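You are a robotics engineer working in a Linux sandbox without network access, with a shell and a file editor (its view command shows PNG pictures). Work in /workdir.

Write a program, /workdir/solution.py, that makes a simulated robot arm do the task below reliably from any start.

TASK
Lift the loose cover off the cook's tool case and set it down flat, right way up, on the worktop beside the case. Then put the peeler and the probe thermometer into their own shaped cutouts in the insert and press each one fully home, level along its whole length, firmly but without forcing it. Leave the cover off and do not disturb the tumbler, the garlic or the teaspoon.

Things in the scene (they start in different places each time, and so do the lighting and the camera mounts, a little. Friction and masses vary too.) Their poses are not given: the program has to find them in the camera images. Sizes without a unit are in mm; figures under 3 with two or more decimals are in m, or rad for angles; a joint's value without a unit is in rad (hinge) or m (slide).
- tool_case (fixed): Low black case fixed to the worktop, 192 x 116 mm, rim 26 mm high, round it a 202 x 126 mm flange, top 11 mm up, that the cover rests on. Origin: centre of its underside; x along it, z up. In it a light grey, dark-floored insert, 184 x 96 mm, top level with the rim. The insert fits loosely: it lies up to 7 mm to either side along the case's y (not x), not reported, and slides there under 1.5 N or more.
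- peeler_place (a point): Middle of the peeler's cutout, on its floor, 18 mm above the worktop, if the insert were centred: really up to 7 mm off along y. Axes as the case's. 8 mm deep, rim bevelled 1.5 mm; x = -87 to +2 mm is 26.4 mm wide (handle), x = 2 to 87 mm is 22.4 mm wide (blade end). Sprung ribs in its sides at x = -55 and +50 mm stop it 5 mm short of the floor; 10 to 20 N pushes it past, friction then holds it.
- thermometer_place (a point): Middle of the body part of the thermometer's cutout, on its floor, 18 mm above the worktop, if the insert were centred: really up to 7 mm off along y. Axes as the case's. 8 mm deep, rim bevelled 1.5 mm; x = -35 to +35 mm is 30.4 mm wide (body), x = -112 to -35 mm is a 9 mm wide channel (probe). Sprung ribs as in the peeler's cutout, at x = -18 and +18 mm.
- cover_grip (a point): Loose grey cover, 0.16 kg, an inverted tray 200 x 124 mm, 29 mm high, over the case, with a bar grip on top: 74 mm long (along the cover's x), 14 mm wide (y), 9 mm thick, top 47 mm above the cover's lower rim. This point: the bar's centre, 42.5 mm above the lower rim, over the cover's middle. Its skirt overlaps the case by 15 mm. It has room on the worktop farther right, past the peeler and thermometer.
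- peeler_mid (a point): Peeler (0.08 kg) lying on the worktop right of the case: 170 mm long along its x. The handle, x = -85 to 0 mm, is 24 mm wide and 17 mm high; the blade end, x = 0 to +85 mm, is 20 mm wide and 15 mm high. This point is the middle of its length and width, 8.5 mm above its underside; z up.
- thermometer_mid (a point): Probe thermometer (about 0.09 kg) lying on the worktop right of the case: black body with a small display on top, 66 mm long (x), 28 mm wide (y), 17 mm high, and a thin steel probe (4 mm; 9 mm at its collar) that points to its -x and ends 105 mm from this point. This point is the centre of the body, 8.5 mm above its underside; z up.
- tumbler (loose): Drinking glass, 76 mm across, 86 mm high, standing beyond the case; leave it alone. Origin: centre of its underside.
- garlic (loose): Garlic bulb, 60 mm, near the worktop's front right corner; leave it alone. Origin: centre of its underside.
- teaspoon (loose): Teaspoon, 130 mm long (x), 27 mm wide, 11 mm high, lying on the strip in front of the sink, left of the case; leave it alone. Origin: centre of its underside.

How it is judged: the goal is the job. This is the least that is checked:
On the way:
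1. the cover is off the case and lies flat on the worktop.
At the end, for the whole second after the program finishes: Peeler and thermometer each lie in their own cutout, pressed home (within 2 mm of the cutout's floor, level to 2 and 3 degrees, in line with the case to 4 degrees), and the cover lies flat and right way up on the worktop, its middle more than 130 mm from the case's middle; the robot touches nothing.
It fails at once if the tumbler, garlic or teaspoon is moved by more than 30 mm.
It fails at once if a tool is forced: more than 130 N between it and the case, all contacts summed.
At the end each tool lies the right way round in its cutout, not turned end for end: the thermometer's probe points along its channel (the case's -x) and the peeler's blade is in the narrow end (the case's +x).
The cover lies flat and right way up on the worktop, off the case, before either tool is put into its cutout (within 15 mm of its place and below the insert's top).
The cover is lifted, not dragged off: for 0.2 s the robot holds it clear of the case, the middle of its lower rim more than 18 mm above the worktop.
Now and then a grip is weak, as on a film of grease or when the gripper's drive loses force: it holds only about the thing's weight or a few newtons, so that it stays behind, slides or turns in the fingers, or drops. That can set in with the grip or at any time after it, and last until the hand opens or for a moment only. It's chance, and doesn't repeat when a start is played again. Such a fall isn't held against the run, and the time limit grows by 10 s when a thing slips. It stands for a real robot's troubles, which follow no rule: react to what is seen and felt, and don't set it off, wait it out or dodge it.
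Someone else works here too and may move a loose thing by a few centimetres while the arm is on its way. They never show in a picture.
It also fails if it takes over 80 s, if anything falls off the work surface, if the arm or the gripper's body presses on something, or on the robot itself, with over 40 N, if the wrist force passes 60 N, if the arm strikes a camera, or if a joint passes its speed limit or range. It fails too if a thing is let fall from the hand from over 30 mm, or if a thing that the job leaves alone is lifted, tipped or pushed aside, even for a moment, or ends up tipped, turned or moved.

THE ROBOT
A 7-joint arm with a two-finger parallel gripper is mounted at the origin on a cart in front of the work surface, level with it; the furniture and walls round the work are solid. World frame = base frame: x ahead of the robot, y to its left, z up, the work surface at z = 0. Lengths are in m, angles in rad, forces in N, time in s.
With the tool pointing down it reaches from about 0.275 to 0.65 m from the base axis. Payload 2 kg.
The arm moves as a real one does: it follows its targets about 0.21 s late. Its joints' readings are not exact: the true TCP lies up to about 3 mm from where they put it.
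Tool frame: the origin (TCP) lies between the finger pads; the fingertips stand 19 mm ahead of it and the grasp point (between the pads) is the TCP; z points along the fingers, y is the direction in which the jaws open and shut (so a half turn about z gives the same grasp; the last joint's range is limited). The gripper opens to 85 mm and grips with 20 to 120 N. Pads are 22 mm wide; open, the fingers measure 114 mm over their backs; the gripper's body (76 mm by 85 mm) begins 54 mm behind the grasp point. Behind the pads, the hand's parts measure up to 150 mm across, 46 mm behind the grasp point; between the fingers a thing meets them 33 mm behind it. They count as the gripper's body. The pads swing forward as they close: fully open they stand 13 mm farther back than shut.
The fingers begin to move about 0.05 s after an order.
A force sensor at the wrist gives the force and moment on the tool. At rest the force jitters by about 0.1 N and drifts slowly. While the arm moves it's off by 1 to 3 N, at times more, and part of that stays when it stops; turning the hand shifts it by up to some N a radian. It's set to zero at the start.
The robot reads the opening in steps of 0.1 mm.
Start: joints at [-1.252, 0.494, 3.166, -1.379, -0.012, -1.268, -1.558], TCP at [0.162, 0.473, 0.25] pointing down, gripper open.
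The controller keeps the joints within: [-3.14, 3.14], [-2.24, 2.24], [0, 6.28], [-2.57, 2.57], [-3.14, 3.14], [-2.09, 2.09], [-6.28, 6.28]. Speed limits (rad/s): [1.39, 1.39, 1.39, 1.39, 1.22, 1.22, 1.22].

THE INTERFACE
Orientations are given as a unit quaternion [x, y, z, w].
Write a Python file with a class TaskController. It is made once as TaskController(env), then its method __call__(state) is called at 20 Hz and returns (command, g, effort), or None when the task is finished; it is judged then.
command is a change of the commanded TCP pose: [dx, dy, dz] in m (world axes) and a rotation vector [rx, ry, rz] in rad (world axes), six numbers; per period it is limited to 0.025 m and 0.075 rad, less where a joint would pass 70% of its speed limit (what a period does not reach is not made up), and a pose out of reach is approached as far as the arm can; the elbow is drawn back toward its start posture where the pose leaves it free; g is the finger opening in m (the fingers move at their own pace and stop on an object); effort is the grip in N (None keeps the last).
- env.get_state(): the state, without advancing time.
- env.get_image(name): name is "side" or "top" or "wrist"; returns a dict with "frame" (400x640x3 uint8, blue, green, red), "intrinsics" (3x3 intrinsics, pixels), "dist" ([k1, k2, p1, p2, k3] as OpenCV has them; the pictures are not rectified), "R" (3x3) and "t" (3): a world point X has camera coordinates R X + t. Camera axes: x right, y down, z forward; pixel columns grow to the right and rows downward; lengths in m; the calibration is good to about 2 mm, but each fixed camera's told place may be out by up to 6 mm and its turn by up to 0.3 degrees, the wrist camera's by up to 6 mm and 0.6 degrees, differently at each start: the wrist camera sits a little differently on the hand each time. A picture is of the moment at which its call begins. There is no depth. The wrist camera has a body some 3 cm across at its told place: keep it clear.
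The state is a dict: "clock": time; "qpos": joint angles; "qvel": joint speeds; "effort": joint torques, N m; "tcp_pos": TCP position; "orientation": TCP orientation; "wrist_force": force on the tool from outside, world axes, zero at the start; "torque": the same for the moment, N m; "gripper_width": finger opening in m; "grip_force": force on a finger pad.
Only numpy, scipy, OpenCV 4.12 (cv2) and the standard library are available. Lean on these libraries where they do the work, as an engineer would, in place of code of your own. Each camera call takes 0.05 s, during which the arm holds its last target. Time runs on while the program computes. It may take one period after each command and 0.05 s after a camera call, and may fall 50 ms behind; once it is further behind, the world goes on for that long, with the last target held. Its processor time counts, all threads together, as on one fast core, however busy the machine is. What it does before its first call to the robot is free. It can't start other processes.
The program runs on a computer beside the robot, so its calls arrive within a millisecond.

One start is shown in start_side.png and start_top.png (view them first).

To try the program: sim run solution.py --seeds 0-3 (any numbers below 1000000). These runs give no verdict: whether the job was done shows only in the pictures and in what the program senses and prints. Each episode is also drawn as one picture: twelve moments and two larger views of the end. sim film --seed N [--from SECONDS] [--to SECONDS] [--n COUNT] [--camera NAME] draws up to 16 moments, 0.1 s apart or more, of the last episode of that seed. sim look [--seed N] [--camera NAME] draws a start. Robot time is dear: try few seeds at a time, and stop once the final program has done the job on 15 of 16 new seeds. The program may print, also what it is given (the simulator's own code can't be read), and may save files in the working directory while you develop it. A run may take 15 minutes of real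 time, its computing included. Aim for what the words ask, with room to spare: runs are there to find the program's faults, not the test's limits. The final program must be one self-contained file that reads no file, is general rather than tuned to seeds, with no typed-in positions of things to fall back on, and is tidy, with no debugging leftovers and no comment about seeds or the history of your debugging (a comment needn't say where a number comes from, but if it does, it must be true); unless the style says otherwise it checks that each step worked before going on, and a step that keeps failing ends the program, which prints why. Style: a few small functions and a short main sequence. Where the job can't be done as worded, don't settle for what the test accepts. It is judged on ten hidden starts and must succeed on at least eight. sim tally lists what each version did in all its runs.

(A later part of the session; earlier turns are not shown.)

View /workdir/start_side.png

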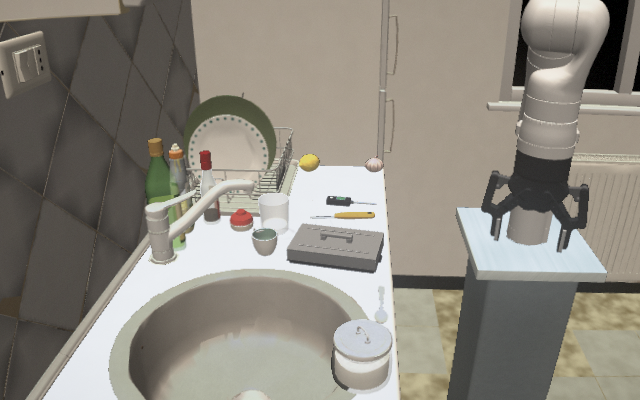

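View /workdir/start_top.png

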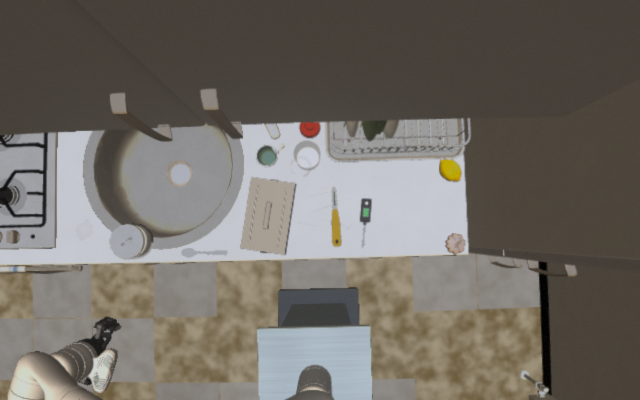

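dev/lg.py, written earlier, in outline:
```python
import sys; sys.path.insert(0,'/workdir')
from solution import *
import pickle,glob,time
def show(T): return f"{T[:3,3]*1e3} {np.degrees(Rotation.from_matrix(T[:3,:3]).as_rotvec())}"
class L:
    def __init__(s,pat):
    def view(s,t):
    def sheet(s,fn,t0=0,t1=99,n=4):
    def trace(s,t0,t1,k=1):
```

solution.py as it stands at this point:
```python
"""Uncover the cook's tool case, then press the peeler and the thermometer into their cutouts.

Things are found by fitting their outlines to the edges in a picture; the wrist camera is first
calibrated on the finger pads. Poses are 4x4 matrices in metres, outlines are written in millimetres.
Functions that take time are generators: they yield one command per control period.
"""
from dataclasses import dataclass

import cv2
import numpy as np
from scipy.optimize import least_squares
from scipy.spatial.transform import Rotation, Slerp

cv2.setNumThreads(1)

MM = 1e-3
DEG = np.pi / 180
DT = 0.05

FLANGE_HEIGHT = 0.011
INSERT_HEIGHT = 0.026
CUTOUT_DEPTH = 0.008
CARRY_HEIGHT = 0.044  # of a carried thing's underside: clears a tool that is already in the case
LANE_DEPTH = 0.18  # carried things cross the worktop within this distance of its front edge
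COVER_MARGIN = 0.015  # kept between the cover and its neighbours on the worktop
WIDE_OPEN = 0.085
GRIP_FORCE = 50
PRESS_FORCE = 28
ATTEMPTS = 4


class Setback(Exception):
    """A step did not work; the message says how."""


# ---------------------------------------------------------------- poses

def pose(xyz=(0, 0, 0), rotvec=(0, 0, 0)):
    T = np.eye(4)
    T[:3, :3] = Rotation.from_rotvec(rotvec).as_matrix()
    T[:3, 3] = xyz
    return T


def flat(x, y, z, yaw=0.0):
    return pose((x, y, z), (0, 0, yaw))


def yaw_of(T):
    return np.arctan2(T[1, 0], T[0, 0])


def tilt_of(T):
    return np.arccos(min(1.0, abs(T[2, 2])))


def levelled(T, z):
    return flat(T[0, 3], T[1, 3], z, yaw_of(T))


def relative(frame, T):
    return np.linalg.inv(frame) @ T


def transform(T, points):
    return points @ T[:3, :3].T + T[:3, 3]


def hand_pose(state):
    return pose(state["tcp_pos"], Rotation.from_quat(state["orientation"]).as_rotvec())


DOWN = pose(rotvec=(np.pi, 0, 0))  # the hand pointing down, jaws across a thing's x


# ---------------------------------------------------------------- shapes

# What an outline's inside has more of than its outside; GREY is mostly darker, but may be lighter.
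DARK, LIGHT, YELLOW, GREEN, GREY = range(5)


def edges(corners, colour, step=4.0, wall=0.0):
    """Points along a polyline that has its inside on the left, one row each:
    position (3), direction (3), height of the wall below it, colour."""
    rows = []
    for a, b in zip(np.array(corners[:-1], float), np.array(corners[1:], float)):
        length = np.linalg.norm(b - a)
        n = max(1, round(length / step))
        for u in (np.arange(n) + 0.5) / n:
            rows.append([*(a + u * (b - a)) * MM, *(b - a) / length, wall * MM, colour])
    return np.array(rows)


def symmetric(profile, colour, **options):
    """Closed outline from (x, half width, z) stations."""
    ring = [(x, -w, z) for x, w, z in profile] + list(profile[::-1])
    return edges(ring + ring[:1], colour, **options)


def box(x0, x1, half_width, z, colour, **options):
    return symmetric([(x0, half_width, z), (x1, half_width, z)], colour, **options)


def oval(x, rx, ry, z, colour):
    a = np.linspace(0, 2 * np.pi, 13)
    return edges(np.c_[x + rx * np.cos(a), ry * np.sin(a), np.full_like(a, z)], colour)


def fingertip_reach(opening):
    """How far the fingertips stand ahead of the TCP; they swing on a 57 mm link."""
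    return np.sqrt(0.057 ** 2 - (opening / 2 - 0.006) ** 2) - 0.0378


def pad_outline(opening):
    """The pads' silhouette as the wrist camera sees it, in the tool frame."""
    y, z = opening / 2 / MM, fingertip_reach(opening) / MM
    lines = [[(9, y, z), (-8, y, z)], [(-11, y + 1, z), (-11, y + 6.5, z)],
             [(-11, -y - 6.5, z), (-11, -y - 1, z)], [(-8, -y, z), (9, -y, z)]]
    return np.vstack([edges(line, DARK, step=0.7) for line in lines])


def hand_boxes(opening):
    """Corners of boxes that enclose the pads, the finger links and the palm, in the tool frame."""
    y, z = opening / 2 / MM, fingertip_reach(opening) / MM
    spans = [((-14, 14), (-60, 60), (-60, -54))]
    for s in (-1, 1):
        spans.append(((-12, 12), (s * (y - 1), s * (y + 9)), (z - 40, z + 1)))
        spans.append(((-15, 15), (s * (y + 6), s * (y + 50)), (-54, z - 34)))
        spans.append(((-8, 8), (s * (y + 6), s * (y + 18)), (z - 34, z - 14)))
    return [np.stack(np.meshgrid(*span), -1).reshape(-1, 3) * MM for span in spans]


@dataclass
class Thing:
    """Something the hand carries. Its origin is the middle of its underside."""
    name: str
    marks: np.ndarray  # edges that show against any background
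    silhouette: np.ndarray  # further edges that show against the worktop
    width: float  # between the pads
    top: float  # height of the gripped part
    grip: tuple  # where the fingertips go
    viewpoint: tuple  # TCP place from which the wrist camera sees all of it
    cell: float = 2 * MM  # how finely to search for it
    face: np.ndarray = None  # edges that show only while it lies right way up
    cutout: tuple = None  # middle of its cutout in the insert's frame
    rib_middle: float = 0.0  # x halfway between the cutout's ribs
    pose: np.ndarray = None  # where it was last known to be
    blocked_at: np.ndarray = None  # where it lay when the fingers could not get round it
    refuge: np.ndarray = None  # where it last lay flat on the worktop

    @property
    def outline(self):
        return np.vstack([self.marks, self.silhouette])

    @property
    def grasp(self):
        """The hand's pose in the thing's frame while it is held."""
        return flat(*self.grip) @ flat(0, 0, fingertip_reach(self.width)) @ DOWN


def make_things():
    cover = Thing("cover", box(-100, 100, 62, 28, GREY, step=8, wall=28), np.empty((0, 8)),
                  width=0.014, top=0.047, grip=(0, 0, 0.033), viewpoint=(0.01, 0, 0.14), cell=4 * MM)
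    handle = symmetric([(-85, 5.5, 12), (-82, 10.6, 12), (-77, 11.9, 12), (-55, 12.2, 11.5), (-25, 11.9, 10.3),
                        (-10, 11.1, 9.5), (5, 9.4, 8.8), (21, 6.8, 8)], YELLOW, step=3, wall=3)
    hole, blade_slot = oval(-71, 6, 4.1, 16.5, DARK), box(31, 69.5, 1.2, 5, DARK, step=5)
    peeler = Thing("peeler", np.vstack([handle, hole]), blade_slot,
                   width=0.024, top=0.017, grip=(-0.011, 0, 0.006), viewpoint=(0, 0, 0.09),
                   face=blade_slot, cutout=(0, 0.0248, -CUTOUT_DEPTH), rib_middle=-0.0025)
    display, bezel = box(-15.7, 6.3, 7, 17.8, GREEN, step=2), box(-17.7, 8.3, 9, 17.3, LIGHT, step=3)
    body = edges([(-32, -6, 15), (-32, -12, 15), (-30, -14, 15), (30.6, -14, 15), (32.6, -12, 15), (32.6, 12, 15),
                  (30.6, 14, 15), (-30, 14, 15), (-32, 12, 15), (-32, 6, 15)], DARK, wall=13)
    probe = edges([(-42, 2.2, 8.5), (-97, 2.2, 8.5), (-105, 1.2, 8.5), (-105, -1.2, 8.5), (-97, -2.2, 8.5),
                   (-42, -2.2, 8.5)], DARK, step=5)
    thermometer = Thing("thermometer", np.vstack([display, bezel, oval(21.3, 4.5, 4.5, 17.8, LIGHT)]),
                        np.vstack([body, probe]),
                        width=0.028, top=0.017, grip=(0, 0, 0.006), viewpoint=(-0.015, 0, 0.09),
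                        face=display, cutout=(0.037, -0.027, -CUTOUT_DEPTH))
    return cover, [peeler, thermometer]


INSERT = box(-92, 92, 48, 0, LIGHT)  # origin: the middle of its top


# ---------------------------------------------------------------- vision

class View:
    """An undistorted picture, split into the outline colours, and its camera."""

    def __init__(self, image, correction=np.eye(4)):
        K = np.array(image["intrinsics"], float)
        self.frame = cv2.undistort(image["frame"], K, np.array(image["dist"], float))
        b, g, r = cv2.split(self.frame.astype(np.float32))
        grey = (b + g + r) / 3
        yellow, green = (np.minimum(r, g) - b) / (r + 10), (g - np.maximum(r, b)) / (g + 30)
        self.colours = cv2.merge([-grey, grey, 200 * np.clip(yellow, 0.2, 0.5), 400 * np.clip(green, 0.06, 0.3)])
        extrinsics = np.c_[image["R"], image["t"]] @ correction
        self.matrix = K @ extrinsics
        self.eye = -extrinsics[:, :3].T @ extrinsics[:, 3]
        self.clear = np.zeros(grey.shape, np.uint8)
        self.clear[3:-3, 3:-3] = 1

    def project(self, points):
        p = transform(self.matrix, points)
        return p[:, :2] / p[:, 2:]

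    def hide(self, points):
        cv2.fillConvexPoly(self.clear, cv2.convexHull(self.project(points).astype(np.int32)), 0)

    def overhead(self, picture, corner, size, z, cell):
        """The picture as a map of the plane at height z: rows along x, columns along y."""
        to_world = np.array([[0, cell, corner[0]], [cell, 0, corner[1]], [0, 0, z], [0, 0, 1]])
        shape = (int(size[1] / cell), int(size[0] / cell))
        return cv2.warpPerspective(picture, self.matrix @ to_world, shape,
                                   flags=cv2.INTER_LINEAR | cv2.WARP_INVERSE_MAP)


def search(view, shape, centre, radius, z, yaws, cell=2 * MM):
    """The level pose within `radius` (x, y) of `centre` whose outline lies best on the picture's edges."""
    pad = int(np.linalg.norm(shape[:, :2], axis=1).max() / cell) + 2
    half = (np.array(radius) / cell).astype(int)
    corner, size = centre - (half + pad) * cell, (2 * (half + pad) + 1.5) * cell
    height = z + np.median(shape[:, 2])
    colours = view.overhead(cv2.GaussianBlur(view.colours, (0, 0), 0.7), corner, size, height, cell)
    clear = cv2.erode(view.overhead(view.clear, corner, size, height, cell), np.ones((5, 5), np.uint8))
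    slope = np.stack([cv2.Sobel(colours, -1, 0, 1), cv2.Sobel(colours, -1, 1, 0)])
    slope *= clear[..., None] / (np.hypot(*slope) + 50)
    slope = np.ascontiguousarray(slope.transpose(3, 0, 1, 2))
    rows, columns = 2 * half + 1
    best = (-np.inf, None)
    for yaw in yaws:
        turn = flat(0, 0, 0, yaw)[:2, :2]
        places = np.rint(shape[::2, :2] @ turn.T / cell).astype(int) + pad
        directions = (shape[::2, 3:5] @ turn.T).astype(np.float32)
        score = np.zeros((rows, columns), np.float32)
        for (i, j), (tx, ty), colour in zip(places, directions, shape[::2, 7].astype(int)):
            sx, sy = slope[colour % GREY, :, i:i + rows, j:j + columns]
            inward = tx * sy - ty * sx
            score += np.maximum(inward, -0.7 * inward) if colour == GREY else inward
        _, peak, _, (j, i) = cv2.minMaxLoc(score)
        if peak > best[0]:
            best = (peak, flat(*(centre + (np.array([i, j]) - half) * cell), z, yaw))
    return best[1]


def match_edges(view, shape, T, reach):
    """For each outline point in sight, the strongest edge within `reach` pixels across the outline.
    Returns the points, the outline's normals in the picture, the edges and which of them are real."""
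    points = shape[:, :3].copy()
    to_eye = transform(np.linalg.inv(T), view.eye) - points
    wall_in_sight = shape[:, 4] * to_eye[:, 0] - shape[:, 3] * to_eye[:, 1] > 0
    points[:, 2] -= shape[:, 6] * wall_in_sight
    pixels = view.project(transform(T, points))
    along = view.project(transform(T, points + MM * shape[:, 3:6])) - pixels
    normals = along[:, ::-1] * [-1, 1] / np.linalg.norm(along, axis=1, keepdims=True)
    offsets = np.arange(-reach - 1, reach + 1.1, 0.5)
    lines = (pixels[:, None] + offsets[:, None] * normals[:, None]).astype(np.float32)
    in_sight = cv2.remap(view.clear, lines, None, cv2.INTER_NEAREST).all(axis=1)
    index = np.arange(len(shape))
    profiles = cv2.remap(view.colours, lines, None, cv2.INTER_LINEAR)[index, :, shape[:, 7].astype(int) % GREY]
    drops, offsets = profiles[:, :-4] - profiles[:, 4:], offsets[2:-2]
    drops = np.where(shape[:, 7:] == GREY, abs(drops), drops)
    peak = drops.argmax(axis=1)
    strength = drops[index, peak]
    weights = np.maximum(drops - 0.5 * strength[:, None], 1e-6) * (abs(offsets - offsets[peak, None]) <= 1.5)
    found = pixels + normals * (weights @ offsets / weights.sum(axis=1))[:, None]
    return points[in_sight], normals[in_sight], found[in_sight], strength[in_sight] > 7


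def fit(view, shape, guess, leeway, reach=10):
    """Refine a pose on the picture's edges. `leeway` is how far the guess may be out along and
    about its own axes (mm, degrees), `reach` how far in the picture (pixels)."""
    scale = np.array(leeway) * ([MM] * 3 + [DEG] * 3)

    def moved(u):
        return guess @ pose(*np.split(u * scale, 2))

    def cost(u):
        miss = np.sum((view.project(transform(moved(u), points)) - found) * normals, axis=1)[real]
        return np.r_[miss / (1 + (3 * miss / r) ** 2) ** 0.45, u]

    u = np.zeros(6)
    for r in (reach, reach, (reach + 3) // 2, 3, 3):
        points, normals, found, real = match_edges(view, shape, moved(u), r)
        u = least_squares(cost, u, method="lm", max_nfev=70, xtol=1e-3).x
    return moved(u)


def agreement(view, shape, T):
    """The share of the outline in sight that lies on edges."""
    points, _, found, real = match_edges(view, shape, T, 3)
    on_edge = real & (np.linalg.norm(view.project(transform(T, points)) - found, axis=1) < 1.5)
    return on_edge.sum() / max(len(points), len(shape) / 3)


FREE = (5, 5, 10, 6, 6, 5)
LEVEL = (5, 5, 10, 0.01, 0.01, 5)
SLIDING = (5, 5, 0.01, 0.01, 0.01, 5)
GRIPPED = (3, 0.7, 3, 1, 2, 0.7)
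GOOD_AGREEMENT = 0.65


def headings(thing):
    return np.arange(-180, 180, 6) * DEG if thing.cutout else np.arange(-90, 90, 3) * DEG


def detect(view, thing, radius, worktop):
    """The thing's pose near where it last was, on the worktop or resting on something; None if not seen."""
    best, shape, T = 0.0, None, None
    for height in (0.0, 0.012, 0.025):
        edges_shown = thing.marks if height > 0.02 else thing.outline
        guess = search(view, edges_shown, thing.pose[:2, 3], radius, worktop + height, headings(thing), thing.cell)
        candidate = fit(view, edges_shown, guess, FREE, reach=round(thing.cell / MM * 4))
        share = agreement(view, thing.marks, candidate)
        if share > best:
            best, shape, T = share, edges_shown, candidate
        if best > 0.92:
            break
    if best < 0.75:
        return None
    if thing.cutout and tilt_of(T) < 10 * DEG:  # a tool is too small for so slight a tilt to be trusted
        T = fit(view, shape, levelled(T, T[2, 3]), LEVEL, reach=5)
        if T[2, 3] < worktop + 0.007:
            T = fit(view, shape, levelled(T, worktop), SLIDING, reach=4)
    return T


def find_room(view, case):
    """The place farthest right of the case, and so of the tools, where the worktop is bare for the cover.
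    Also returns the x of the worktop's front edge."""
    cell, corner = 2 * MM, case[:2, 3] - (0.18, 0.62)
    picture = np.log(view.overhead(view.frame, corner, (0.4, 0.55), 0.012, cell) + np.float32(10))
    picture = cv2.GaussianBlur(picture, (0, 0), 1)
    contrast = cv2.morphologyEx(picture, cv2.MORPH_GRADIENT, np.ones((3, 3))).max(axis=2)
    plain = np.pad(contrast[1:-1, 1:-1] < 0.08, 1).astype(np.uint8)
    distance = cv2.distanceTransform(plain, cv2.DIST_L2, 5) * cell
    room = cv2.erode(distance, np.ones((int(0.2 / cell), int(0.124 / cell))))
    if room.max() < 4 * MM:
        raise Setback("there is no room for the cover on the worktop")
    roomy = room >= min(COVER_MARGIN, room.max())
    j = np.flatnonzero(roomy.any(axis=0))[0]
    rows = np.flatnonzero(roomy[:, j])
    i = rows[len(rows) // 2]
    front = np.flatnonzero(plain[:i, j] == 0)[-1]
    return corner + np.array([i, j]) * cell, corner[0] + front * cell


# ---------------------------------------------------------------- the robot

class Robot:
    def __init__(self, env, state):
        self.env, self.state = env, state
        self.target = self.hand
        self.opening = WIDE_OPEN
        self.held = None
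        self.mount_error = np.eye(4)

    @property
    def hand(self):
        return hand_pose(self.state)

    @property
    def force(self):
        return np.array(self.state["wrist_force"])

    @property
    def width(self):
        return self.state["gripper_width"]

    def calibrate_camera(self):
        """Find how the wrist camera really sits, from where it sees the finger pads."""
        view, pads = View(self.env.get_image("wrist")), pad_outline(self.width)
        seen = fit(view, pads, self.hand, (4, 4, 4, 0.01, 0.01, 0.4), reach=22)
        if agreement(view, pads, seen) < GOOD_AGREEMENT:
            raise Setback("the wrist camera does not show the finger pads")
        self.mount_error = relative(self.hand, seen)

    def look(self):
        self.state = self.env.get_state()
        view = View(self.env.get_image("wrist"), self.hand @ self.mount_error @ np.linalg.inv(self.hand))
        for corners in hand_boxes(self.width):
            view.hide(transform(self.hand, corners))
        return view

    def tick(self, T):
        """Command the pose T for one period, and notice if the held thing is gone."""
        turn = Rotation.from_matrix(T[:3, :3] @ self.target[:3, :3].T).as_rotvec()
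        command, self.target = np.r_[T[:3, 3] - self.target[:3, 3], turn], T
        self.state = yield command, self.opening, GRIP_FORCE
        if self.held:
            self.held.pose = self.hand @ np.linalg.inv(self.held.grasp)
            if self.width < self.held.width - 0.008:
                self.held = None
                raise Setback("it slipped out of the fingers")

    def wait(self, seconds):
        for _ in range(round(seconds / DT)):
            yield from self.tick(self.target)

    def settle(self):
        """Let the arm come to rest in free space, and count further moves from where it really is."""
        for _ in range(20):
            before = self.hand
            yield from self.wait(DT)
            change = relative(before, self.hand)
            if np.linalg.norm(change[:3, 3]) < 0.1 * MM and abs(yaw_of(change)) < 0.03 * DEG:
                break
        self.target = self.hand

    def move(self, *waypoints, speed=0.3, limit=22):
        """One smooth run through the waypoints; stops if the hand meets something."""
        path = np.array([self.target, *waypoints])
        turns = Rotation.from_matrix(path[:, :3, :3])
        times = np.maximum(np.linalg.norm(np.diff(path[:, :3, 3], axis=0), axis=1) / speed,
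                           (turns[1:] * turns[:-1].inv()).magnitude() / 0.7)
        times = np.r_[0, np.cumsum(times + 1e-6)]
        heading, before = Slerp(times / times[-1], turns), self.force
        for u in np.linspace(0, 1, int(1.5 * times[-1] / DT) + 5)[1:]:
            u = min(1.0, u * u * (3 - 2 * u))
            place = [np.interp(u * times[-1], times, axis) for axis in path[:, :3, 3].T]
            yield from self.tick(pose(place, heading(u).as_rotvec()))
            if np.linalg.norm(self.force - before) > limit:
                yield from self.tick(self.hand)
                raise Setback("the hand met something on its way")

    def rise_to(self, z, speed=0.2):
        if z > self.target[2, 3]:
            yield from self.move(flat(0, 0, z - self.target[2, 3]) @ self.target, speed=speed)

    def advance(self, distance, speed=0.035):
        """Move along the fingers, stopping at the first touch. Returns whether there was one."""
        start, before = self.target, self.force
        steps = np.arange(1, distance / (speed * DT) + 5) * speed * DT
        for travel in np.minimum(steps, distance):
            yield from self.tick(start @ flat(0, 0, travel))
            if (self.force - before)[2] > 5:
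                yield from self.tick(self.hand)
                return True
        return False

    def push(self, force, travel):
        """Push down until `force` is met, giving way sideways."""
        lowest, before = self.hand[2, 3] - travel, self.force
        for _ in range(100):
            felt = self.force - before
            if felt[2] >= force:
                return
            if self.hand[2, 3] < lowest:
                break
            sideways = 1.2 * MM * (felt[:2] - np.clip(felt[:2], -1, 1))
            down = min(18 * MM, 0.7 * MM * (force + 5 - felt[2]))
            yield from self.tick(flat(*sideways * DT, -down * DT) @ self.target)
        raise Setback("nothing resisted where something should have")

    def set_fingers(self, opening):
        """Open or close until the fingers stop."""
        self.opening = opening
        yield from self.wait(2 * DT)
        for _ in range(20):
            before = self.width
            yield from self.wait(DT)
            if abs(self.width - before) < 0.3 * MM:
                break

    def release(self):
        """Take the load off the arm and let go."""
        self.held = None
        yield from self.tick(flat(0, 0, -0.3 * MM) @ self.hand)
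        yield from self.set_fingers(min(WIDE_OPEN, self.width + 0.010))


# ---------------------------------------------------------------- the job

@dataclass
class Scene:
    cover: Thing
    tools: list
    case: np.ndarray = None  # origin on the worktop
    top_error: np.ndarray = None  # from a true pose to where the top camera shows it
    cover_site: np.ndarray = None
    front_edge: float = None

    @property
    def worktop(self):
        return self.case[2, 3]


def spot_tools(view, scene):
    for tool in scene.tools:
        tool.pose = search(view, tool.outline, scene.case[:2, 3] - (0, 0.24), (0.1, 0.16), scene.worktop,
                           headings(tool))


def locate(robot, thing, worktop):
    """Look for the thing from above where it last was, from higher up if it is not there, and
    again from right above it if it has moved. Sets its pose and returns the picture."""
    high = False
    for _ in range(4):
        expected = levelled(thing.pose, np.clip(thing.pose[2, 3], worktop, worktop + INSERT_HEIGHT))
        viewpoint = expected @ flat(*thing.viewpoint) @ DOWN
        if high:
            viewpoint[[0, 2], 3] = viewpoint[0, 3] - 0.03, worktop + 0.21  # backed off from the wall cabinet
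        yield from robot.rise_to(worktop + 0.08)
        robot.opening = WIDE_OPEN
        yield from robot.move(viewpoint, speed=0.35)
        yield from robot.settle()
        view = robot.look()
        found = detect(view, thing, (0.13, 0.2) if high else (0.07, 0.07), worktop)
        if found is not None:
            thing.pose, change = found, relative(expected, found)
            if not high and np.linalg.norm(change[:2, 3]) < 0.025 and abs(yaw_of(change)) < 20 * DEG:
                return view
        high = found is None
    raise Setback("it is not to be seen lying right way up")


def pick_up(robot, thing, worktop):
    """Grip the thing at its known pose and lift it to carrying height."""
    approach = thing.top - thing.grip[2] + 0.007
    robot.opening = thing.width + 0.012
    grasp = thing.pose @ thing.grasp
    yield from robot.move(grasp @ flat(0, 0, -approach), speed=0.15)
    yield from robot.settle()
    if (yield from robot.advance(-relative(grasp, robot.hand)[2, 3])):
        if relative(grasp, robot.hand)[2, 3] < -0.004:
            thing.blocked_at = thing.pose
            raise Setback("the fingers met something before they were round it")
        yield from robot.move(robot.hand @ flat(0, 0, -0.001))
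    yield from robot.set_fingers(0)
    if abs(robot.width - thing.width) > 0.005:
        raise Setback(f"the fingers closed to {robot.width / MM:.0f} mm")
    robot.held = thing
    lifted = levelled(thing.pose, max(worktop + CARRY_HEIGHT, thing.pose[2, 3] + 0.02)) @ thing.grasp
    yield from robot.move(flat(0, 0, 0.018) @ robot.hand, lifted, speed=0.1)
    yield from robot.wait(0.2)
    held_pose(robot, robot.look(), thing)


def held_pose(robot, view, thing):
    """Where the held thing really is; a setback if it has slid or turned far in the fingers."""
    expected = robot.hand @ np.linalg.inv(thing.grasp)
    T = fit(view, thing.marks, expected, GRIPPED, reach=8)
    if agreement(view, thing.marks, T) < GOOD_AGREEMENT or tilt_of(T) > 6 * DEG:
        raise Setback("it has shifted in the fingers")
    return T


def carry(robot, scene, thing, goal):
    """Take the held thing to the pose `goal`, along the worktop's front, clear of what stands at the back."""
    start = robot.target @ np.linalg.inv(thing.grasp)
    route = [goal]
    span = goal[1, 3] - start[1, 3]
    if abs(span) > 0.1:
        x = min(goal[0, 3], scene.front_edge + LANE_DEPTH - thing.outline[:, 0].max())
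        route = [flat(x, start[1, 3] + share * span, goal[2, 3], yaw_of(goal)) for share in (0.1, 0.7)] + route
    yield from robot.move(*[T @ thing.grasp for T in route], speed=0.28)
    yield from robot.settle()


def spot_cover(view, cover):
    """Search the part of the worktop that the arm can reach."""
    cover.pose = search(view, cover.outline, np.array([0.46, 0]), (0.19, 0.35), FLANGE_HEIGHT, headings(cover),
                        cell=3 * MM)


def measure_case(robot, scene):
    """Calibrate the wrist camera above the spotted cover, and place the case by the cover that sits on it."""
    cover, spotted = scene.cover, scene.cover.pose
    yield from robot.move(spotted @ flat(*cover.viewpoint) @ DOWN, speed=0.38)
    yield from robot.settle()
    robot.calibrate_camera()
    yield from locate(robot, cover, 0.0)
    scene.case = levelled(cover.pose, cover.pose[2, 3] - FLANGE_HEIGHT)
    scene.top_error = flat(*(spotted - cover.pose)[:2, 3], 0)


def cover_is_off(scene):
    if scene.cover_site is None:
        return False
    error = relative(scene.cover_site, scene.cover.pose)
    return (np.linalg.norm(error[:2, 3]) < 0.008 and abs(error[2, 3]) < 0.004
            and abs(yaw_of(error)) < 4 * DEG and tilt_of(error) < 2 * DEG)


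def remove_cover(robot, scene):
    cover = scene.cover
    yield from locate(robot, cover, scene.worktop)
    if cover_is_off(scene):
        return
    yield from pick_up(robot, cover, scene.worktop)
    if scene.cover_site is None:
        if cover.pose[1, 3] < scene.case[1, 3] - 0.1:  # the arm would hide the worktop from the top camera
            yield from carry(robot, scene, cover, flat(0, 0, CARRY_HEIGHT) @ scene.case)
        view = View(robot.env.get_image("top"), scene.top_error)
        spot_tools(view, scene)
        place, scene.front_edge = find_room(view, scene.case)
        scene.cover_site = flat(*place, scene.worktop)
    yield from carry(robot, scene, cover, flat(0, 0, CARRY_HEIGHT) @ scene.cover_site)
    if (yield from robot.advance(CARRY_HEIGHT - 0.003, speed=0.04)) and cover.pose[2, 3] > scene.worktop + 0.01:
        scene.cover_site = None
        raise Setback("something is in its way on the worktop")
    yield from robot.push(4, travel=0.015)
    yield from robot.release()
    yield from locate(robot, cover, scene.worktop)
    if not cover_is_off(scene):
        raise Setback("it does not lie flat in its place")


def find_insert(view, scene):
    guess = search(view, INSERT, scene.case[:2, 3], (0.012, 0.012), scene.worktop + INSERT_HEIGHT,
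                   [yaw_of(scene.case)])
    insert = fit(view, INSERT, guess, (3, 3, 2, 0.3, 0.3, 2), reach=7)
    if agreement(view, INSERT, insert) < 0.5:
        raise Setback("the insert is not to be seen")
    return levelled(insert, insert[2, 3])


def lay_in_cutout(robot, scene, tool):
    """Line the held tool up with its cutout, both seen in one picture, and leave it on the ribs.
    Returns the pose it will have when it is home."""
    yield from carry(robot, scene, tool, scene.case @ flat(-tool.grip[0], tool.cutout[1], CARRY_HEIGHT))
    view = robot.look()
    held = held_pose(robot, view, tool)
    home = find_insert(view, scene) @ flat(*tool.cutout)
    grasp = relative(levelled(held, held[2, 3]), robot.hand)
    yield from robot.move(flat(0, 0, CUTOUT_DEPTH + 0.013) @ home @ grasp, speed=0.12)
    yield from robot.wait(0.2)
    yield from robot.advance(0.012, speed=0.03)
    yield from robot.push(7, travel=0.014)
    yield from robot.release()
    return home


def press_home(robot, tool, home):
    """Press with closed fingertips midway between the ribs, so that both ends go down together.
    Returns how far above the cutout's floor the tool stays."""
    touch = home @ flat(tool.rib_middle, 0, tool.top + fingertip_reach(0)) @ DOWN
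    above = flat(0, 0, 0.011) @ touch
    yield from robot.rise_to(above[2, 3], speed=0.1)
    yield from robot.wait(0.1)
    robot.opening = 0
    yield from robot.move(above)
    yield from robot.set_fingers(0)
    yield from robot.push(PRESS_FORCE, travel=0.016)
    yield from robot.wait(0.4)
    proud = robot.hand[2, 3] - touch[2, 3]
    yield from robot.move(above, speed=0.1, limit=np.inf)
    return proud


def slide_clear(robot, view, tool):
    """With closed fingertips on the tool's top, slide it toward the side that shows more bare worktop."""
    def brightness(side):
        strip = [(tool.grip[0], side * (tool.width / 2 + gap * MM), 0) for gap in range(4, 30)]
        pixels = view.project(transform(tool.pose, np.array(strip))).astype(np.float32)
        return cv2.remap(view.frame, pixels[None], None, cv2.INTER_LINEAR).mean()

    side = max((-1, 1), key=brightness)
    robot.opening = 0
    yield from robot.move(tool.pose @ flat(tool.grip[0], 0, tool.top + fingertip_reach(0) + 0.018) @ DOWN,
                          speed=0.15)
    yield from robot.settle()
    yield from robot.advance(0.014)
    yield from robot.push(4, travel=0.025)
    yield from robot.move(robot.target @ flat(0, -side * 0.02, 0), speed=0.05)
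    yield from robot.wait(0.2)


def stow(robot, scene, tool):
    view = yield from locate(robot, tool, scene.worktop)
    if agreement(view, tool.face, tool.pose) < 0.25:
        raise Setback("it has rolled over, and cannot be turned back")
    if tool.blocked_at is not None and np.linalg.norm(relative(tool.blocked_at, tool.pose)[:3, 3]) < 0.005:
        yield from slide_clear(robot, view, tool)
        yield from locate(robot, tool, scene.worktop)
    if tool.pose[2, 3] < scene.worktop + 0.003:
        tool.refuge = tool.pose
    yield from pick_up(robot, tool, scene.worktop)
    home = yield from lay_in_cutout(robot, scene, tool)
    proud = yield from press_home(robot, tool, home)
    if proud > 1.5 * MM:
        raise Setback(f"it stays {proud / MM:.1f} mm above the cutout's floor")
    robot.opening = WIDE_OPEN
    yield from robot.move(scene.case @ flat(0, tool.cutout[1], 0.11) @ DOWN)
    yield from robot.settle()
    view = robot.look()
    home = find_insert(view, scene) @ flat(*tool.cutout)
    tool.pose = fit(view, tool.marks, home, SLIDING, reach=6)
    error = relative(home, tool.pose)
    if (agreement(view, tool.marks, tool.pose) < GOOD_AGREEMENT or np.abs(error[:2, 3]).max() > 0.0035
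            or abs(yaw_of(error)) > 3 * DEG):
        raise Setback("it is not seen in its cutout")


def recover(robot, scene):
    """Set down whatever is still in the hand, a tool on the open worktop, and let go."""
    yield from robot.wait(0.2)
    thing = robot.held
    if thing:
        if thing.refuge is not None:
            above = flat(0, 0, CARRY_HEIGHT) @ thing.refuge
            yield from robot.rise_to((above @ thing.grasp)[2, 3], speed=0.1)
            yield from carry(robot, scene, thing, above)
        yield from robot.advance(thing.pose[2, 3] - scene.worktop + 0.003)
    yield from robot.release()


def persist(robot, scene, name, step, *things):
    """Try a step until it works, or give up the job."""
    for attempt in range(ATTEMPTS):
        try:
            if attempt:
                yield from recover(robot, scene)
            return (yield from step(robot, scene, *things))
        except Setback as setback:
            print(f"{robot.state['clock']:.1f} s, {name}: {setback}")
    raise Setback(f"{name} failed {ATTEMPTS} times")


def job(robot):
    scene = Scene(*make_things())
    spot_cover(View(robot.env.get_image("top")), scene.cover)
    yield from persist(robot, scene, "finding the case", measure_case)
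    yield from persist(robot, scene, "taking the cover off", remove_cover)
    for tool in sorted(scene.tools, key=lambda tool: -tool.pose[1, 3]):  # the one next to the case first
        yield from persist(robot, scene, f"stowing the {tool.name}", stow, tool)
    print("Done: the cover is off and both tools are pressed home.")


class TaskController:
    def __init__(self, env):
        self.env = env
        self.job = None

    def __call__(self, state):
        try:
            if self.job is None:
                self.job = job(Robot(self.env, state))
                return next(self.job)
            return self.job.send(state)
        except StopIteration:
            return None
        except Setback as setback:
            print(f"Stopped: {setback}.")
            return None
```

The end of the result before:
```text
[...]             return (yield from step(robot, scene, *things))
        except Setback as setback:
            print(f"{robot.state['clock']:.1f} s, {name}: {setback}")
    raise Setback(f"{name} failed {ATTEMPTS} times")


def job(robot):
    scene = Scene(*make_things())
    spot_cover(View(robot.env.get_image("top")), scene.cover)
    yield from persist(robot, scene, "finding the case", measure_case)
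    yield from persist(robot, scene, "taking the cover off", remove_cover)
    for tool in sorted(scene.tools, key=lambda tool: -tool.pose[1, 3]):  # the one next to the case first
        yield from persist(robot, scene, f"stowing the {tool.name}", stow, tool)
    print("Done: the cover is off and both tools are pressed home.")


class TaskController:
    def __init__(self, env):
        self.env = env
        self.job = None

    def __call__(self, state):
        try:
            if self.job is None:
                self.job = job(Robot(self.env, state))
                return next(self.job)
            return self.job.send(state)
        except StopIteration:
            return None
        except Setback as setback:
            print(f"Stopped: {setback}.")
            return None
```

```bash
cd /workdir; python3 - <<'E'
s=open('solution.py').read()
def rep(a,b,n=1):
    global s
    assert s.count(a)==1,a
    s=s.replace(a,b)
rep('''        view, pads = View(self.env.get_image("wrist")), pad_outline(self.width)
        seen = fit(view, pads, self.hand, (4, 4, 4, 0.01, 0.01, 0.4), reach=22)
''','''        image, pads = self.env.get_image("wrist"), pad_outline(self.width)
        darkest = View(dict(image, frame=np.minimum(image["frame"], 100)))  # blanks the bright edges behind them
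        view = View(image)
        seen = fit(view, pads, fit(darkest, pads, self.hand, MOUNTED, reach=22), MOUNTED, reach=3)
''')
a=s.index("FREE = (");b=s.index("def headings")
s=s[:a]+s[b:]
rep('''ATTEMPTS = 4
''','''ATTEMPTS = 4
GOOD_AGREEMENT = 0.65

# How far a guessed pose may be out along and about its own x, y and z (mm, degrees).
FREE = (5, 5, 10, 6, 6, 5)
LEVEL = (5, 5, 10, 0.01, 0.01, 5)
SLIDING = (5, 5, 0.01, 0.01, 0.01, 5)
GRIPPED = (3, 0.7, 3, 1, 2, 0.7)
IN_CASE = (3, 3, 2, 0.3, 0.3, 2)
MOUNTED = (4, 4, 4, 0.01, 0.01, 0.4)
''')
rep("guess, (3, 3, 2, 0.3, 0.3, 2), reach=7","guess, IN_CASE, reach=7")
rep('''`leeway` is how far the guess may be out along and
    about its own axes (mm, degrees), `reach` how far in the picture (pixels)."""''','''`leeway` is how far the guess may be out,
    `reach` how far in the picture (pixels)."""''')
rep("def make_things():\n",'''def make_things():
    """The cover and the tools. Shapes and the insert's layout are as specified or as measured in pictures."""
''')
rep("def headings(thing):\n",'''def headings(thing):
    """The yaws to search; the cover is the same after a half turn."""
''')
rep('''def remove_cover(robot, scene):''','''def choose_cover_site(robot, scene):
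    """With the cover in hand, find the tools and a free place past them with the top camera."""
    if scene.cover.pose[1, 3] < scene.case[1, 3] - 0.1:  # here the arm would hide the worktop
        yield from carry(robot, scene, scene.cover, flat(0, 0, CARRY_HEIGHT) @ scene.case)
    view = View(robot.env.get_image("top"), scene.top_error)
    spot_tools(view, scene)
    place, scene.front_edge = find_room(view, scene.case)
    scene.cover_site = flat(*place, scene.worktop)


def remove_cover(robot, scene):''')
a=s.index("        if cover.pose[1, 3] < scene.case[1, 3] - 0.1:  # the arm");b=s.index("    yield from carry(robot, scene, cover, flat(0, 0, CARRY_HEIGHT) @ scene.cover_site)")
s=s[:a]+"        yield from choose_cover_site(robot, scene)\n"+s[b:]
a=s.index("    robot.opening = WIDE_OPEN\n    yield from robot.move(scene.case");b=s.index("def recover")
chk=s[a:b]
s=s[:a]+'''    yield from check_in_cutout(robot, scene, tool)
    print(f"{robot.state['clock']:.1f} s: the {tool.name} is home, {proud / MM:+.1f} mm from the floor by touch.")


'''+s[b:]
rep("def stow(robot, scene, tool):\n","def check_in_cutout(robot, scene, tool):\n"+chk+"def stow(robot, scene, tool):\n")
a=s.index("def spot_tools");b=s.index("def locate");st=s[a:b];s=s[:a]+s[b:]
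rep("def measure_case",st.replace("def spot_tools(view, scene):\n",'def spot_tools(view, scene):\n    """Search the worktop right of the case."""\n')+"def measure_case")
open('solution.py','w').write(s)
E
cd dev; python3 - <<'E'
from lg import *
class En:
    def __init__(s,im): s.im=im
    def get_image(s,n): return s.im
for p in '000 001 002 003 004 005 006 007 008'.split():
    l=L(p);_,_,im,st=l.ims[1];r=Robot(En(im),st);r.calibrate_camera();print(p,show(relative(l.M,r.mount_error)))
E
cd ..; python3 -m pyflakes solution.py 2>&1 | head; sim run solution.py --seeds 100-103
```

```text
000 [ 0.01 -0.    0.01] [0.   0.   0.03]
001 [ 0.01 -0.    0.01] [0.   0.   0.03]
002 [-0.   -0.    0.01] [-0.    0.   -0.03]
003 [-0.    0.   -0.01] [ 0.    0.   -0.01]
004 [-0.    0.   -0.01] [0.   0.   0.01]
005 [-0. -0. -0.] [-0.    0.   -0.01]
006 [ 0. -0. -0.] [ 0.    0.   -0.01]
007 [ 0.    0.   -0.01] [0. 0. 0.]
008 [-0.01  0.   -0.01] [0.   0.   0.04]
seed 100: ran (49.66 s, 0.26 s of it while the program computed)
  peaks (forces smoothed over 0.04 s; joint_speed as a share of its limit): {'wrist_N': 29.42, 'joint_speed': 0.7}
  printed:
    28.3 s: the peeler is home, +0.4 mm from the floor by touch.
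    32.9 s, stowing the thermometer: it slipped out of the fingers
    48.3 s: the thermometer is home, -0.6 mm from the floor by touch.
    Done: the cover is off and both tools are pressed home.
seed 101: ran (42.97 s, 0.22 s of it while the program computed)
  peaks (forces smoothed over 0.04 s; joint_speed as a share of its limit): {'wrist_N': 29.27, 'joint_speed': 0.46}
  printed:
    27.1 s: the peeler is home, +0.4 mm from the floor by touch.
    41.6 s: the thermometer is home, -0.4 mm from the floor by touch.
    Done: the cover is off and both tools are pressed home.
seed 102: ran (44.27 s, 0.17 s of it while the program computed)
  peaks (forces smoothed over 0.04 s; joint_speed as a share of its limit): {'wrist_N': 29.42, 'joint_speed': 0.64}; upsets: ['peeler was moved 26 mm at 8.5 s']
  printed:
    28.5 s: the thermometer is home, -0.7 mm from the floor by touch.
    42.9 s: the peeler is home, +0.4 mm from the floor by touch.
    Done: the cover is off and both tools are pressed home.
seed 103: ran (43.03 s, 0.17 s of it while the program computed)
  peaks (forces smoothed over 0.04 s; joint_speed as a share of its limit): {'wrist_N': 29.94, 'joint_speed': 0.45}; upsets: ['peeler was moved 18 mm at 2.2 s']
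  printed:
    26.9 s: the peeler is home, +0.4 mm from the floor by touch.
    41.7 s: the thermometer is home, -0.4 mm from the floor by touch.
    Done: the cover is off and both tools are pressed home.
seed 100 drawn, picture: /workdir/pics/film_16_100.png
seed 101 drawn, picture: /workdir/pics/film_16_101.png
seed 102 drawn, picture: /workdir/pics/film_16_102.png
seed 103 drawn, picture: /workdir/pics/film_16_103.png
4 run
```

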